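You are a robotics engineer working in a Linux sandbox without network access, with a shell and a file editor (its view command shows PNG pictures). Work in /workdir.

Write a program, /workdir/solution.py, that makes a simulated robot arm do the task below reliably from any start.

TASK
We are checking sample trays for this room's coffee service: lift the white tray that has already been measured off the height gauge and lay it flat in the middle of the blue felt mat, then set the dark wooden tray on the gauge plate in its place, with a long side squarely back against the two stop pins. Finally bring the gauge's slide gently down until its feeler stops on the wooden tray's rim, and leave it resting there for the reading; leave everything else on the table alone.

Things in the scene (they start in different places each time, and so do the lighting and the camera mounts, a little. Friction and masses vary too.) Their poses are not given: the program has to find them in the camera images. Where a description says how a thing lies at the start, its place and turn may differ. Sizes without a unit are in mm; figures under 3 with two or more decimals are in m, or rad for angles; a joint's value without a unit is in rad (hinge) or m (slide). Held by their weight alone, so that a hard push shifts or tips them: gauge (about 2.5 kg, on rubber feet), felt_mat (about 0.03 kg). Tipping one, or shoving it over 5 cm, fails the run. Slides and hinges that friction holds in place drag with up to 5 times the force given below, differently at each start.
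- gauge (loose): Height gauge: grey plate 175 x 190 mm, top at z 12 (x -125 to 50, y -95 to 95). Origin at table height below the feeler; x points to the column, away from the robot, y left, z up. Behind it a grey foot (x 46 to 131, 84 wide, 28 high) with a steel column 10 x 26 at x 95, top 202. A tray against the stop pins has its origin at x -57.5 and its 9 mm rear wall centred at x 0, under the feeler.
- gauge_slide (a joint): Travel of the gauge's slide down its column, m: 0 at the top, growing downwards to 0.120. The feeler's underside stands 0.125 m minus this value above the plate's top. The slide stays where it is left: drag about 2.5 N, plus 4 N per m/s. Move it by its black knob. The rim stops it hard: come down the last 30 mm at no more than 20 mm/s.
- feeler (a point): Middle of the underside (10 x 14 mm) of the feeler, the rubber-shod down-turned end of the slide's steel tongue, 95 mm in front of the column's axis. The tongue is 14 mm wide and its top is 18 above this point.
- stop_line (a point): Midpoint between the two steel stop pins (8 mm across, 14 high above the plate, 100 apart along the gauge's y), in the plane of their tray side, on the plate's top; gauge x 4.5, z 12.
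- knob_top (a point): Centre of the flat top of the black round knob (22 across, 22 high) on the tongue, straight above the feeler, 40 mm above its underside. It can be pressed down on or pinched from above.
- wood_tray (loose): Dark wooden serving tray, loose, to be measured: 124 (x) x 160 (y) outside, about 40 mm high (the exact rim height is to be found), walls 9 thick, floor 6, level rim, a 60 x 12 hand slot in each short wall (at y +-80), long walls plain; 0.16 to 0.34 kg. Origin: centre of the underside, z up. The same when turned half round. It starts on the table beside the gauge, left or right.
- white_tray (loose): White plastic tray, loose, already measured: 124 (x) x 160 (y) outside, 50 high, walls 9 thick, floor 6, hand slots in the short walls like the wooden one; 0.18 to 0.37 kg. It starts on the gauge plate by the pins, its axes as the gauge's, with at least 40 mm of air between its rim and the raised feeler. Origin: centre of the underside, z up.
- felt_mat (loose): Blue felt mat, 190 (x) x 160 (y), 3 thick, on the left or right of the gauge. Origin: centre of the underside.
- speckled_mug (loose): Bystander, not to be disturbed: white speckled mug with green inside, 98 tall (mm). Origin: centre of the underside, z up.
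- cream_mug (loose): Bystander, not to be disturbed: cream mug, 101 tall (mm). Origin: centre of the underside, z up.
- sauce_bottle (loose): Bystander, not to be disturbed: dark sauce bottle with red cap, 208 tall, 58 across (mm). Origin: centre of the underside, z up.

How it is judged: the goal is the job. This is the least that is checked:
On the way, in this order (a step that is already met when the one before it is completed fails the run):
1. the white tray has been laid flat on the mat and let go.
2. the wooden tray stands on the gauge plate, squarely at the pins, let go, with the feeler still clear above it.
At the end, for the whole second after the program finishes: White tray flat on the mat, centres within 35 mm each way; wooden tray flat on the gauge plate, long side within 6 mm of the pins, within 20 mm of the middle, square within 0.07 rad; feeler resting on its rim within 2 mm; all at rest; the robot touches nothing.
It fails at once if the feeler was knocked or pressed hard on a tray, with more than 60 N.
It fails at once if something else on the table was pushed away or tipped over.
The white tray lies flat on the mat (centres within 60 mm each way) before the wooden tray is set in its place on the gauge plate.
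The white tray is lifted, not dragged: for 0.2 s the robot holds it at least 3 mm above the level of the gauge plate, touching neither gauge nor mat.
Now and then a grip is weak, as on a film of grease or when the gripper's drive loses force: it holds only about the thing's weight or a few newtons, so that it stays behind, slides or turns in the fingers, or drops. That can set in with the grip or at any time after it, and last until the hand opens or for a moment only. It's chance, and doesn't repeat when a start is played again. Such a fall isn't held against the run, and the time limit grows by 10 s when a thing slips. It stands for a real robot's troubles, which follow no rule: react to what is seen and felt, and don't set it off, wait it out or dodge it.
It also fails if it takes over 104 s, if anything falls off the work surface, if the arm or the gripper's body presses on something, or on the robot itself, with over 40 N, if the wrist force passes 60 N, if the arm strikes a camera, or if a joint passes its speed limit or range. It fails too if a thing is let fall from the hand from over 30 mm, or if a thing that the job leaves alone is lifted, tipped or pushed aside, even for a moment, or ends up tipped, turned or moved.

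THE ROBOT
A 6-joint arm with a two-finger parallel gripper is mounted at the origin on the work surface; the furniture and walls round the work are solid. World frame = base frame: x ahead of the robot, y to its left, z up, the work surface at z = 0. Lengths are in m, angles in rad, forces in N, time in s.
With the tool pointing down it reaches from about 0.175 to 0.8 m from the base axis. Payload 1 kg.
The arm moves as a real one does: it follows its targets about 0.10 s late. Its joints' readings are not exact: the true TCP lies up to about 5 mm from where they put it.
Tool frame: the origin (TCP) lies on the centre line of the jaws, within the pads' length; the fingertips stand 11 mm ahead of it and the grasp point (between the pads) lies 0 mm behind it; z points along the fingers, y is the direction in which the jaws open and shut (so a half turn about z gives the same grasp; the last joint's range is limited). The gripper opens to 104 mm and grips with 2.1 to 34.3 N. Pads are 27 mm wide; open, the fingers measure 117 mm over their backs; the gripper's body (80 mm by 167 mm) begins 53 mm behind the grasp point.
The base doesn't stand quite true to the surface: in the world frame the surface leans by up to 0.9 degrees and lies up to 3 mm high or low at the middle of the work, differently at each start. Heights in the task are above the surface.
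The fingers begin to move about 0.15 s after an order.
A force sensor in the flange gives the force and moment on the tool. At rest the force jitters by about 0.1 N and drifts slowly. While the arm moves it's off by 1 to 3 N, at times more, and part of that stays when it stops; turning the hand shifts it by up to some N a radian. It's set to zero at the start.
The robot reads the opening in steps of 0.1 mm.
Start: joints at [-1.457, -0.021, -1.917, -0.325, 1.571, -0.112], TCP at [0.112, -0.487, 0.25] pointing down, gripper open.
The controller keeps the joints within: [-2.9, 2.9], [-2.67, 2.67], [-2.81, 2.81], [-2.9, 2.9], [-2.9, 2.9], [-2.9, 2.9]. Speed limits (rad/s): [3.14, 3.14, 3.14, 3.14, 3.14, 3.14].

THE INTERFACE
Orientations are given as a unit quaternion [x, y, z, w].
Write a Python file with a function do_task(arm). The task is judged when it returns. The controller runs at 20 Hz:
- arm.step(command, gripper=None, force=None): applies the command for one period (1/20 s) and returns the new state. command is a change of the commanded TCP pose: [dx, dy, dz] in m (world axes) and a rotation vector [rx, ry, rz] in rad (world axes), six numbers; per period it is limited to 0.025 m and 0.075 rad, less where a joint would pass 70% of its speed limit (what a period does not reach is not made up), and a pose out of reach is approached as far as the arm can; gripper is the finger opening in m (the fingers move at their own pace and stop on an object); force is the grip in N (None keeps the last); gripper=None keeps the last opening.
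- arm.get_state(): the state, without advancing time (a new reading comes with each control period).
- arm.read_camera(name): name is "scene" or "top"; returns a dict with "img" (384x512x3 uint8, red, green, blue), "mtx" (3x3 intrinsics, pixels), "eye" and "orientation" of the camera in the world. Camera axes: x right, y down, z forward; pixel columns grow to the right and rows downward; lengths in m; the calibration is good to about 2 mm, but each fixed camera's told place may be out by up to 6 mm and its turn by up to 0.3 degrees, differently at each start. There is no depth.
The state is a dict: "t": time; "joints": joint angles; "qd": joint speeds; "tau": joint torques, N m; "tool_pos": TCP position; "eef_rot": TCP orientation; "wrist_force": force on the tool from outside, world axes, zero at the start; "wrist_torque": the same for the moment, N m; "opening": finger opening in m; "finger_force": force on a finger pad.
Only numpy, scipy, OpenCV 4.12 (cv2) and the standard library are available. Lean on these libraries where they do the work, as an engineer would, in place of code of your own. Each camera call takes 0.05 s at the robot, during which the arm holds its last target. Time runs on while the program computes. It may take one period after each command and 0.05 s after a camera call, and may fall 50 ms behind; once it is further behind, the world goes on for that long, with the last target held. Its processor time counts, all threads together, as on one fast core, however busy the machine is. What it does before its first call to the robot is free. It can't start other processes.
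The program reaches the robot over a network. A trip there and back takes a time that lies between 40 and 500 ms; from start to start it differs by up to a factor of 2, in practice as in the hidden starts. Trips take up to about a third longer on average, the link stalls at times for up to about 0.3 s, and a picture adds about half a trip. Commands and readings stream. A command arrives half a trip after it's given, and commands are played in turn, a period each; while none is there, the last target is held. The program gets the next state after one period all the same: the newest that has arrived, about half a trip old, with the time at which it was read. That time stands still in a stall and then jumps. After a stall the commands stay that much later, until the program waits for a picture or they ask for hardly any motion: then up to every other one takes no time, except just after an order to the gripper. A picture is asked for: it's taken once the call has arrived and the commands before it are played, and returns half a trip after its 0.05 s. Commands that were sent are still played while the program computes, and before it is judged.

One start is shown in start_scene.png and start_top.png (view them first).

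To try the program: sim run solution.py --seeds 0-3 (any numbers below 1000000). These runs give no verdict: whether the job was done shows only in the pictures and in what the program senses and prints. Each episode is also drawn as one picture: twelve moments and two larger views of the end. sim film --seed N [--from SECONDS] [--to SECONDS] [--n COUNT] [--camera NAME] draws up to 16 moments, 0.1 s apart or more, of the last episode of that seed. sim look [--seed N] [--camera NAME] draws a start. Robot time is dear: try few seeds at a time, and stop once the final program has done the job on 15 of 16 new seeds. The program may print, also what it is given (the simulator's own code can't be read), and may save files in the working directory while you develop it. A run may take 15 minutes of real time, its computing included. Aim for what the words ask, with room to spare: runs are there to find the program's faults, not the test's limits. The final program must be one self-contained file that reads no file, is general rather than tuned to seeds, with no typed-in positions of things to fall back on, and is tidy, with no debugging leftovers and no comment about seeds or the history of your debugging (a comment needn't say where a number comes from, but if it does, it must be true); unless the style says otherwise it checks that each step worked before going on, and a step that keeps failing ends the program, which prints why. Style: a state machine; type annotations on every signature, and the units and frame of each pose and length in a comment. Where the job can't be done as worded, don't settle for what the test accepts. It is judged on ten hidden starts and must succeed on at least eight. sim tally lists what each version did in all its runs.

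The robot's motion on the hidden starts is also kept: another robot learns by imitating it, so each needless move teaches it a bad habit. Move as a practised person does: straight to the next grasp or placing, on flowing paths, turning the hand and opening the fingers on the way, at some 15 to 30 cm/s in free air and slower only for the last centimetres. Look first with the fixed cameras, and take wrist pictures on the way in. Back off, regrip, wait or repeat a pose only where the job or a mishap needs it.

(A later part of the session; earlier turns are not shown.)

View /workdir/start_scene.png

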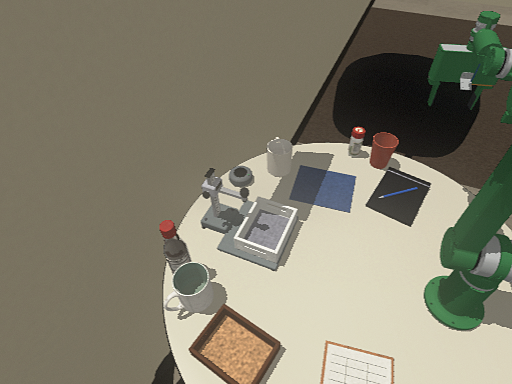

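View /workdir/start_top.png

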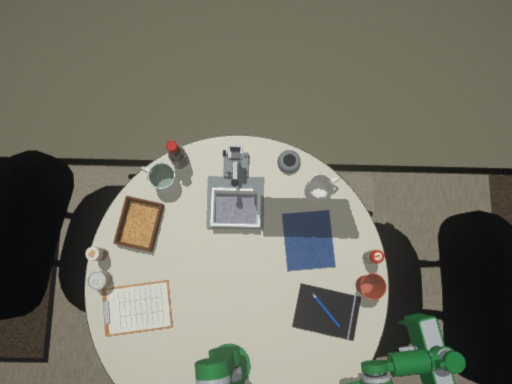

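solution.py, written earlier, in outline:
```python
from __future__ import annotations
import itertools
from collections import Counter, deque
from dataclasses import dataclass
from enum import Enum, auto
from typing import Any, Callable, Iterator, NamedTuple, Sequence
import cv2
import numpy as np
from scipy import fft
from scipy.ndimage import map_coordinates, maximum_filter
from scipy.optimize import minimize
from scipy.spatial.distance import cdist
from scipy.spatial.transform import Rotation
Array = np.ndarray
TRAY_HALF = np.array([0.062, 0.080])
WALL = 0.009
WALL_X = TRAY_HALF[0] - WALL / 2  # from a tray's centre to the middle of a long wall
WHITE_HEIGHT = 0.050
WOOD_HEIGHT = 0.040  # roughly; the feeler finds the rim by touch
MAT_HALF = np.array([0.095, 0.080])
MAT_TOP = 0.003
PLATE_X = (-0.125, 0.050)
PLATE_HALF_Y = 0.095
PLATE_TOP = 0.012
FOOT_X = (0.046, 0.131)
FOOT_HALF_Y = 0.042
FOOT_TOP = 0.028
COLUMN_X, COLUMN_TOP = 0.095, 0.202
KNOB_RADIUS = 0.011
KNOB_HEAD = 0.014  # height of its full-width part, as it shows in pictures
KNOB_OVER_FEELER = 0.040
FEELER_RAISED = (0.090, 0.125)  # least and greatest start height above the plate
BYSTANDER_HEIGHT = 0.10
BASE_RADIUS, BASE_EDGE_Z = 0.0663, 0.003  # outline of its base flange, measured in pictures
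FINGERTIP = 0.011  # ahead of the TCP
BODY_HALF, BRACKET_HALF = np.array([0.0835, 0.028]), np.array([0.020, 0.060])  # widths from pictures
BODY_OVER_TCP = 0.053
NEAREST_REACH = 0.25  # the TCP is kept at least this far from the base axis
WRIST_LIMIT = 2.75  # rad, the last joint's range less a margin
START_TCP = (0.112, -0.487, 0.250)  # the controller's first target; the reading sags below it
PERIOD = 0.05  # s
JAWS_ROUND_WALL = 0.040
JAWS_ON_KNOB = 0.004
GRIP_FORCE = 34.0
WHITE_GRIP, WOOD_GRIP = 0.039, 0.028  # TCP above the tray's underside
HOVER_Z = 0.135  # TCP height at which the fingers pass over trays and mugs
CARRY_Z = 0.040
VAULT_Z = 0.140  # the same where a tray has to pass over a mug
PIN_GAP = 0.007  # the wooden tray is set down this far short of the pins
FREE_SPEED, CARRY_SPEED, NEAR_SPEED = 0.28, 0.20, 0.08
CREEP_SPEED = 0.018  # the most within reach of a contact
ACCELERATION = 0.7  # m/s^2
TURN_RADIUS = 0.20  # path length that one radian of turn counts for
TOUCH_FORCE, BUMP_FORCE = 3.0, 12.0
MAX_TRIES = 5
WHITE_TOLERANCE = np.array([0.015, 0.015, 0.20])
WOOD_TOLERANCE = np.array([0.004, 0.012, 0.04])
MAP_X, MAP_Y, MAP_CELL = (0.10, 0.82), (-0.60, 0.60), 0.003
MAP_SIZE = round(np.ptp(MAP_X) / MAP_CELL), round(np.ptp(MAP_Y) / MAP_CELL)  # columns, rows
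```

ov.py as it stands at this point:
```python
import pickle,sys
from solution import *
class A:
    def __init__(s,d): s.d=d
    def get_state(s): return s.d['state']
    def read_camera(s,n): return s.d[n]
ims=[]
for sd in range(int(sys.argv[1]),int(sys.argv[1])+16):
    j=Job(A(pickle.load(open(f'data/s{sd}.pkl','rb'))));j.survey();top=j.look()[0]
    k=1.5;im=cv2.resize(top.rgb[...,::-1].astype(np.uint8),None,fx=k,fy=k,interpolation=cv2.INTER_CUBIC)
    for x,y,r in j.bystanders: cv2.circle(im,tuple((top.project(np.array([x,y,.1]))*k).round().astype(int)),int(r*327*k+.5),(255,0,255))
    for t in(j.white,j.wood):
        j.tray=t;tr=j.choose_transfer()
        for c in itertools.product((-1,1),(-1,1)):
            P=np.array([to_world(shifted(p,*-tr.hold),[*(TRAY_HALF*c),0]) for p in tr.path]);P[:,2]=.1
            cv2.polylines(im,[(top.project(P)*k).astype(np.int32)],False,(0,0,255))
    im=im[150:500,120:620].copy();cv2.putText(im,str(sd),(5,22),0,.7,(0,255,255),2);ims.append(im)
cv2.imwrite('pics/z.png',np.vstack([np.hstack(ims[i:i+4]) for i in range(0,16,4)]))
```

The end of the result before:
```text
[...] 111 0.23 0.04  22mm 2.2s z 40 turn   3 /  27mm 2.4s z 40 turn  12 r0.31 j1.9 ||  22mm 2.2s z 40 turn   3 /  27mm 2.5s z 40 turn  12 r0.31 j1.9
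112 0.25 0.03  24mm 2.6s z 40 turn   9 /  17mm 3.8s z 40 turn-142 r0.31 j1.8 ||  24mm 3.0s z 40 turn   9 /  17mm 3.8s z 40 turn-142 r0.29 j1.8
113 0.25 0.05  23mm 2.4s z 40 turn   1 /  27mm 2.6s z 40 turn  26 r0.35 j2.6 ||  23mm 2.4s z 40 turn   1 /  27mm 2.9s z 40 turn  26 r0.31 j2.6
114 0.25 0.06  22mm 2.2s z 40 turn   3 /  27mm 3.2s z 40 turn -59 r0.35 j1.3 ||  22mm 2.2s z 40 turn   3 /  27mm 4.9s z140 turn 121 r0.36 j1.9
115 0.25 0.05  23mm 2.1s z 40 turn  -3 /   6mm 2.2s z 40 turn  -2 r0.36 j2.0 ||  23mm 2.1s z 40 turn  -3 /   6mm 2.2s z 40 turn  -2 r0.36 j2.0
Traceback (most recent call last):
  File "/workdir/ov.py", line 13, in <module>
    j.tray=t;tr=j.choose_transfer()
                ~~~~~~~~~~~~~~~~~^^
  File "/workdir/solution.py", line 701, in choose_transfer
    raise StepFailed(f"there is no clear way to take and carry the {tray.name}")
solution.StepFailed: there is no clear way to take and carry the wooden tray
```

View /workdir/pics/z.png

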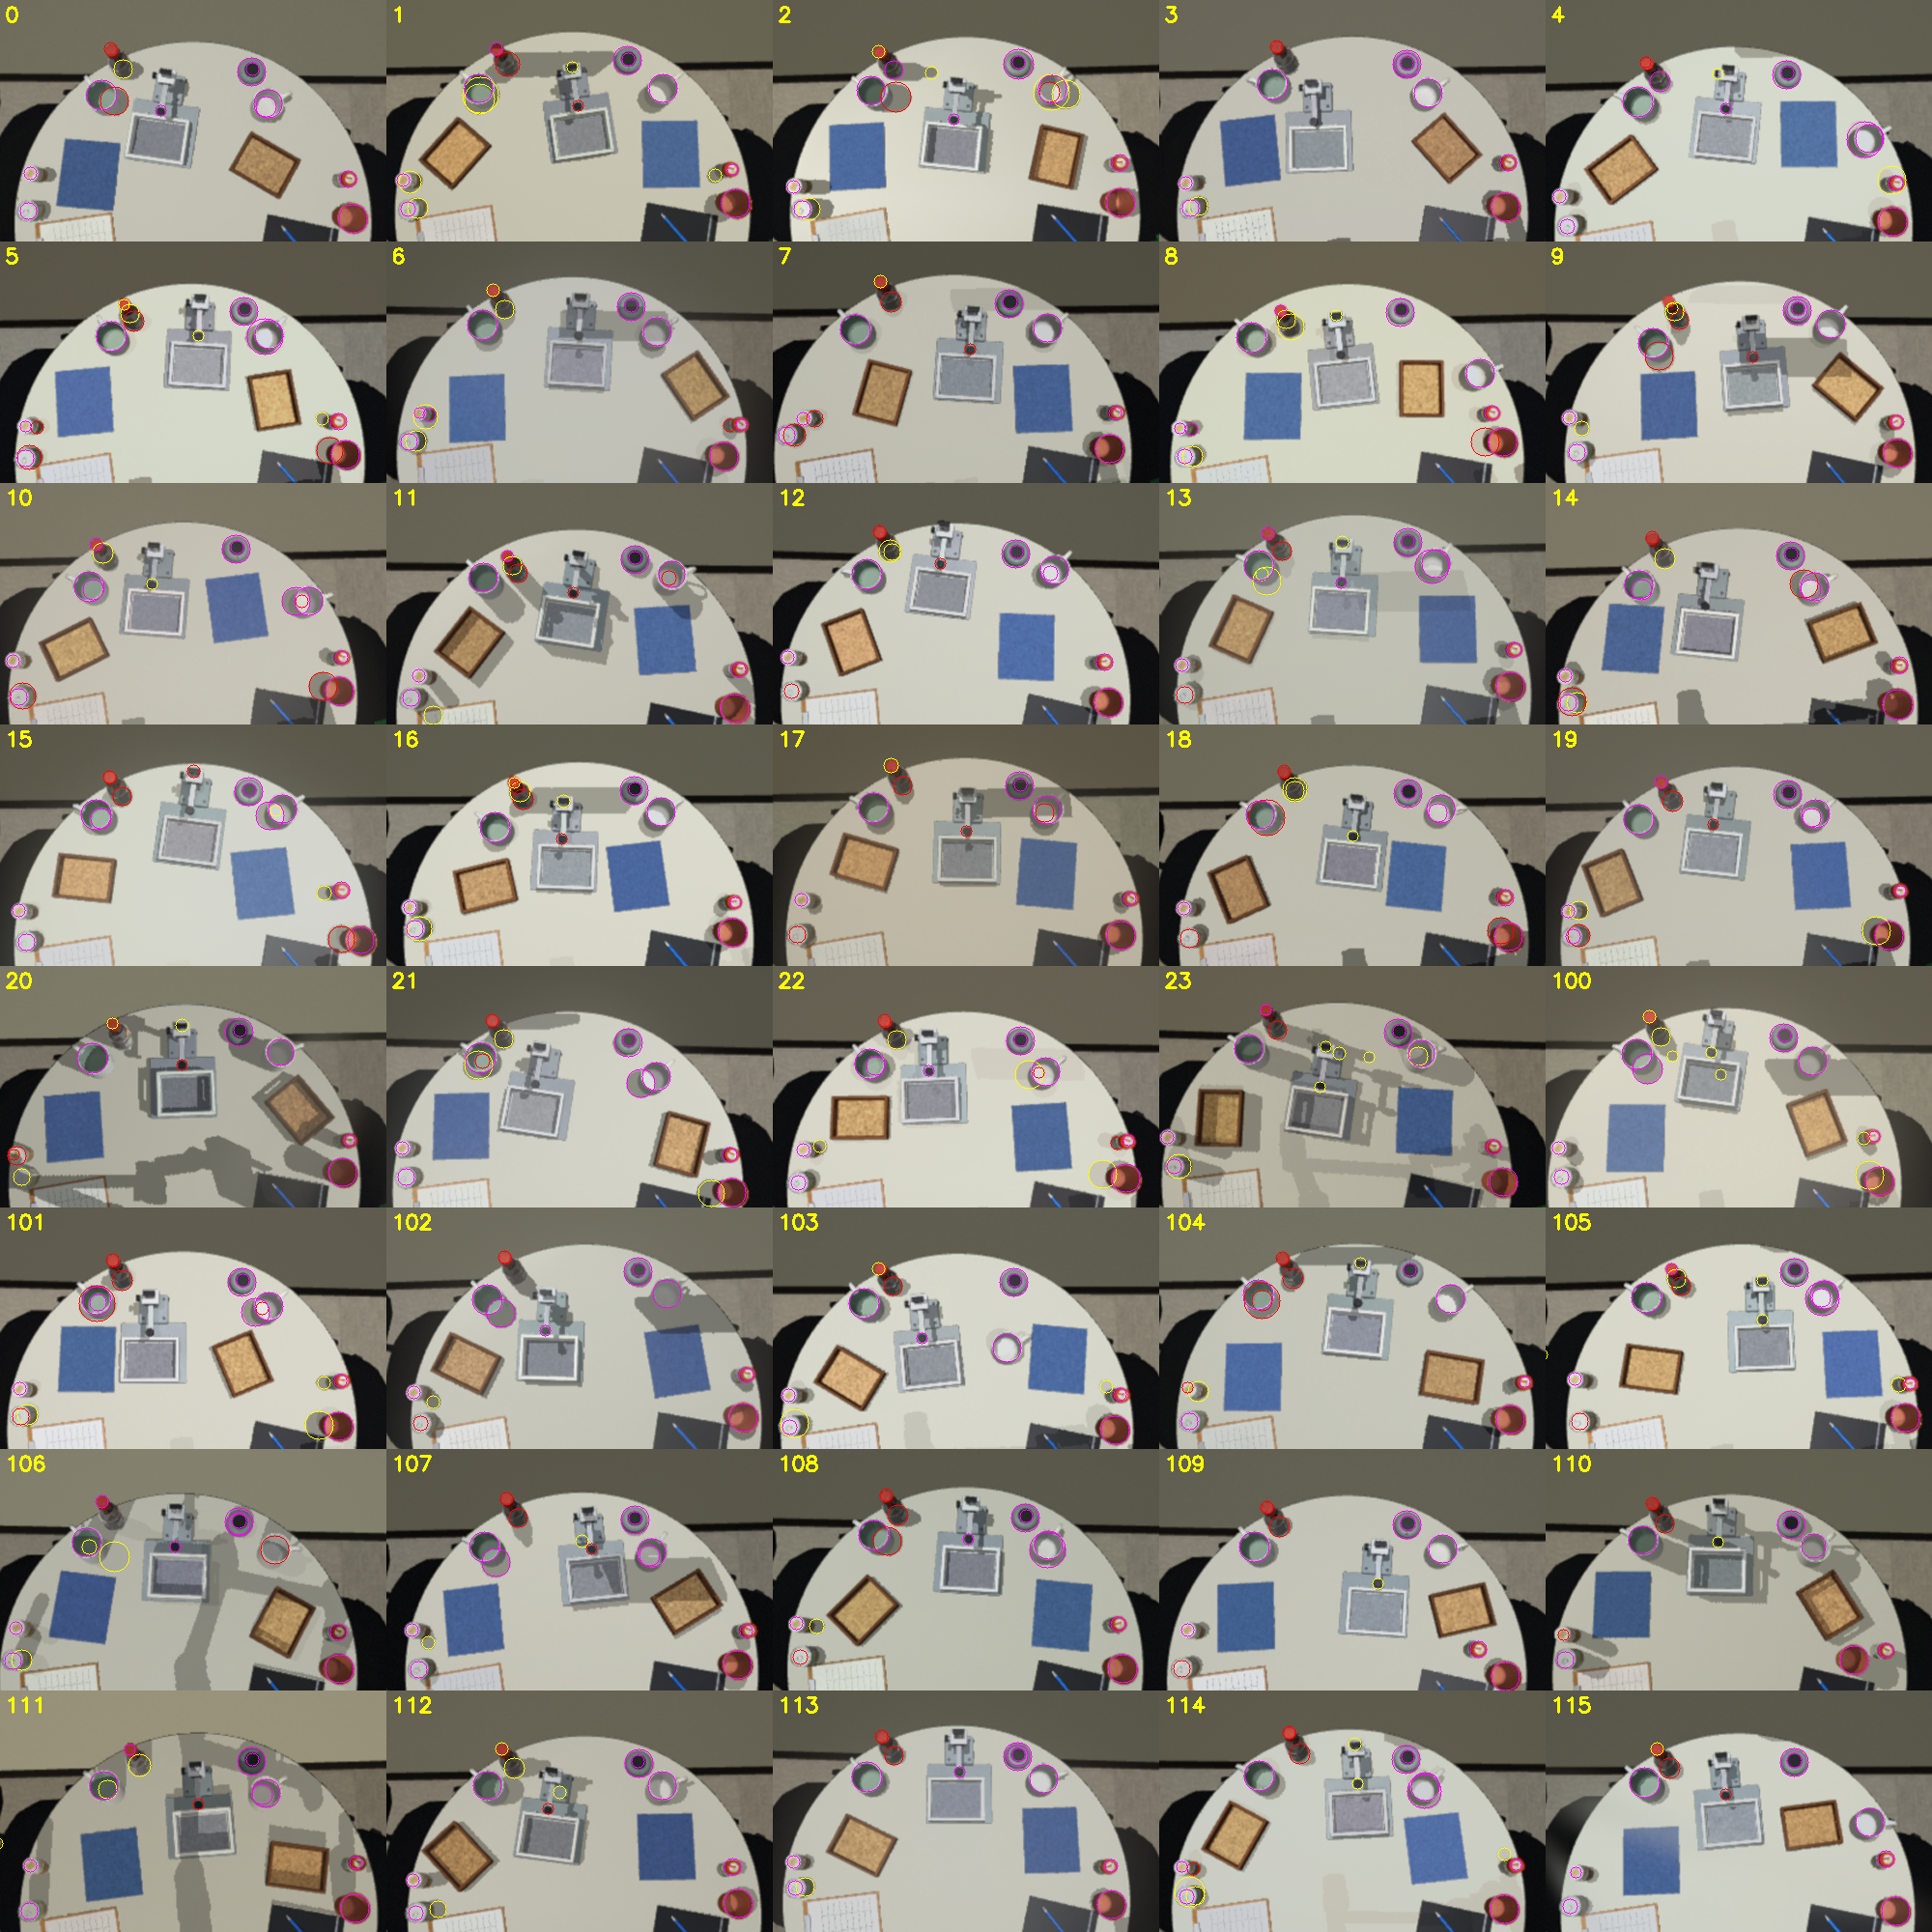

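```bash
cd /workdir; cat > ov.py <<'E'
import pickle,sys
from solution import *
class A:
    def __init__(s,d): s.d=d
    def get_state(s): return s.d['state']
    def read_camera(s,n): return s.d[n]
ims=[]
for sd in sys.argv[1:]:
    j=Job(A(pickle.load(open(f'data/s{sd}.pkl','rb'))));j.survey();top=j.look()[0]
    k=2;im=cv2.resize(top.rgb[...,::-1].astype(np.uint8),None,fx=k,fy=k,interpolation=cv2.INTER_CUBIC)
    for x,y,r in j.bystanders: cv2.circle(im,tuple((top.project(np.array([x,y,.1]))*k).round().astype(int)),int(r*327*k+.5),(255,0,255))
    def box(p,h,c): cv2.polylines(im,[(top.project(to_world(at_height(p,.1),np.c_[np.array([[1,1],[1,-1],[-1,-1],[-1,1]])*h,np.zeros(4)]))*k).astype(np.int32)],True,c)
    for t in(j.white,j.wood):
        j.tray=t
        try: tr=j.choose_transfer()
        except StepFailed: continue
        p=tr.path[-1 if t is j.white else 0];box(p,BODY_HALF,(0,160,0));box(p,BRACKET_HALF,(0,160,0));box(shifted(p,*-tr.hold),TRAY_HALF,(0,0,255))
    im=im[200:620,160:820].copy();cv2.putText(im,str(sd),(5,22),0,.7,(0,255,255),2);ims.append(im)
cv2.imwrite('pics/ov.png',np.vstack([np.hstack(ims[i:i+3]) for i in range(0,len(ims),3)]))
E
python ov.py 1 4 5 6 19 23 102 103 107 108 109 115
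```

View /workdir/pics/ov.png

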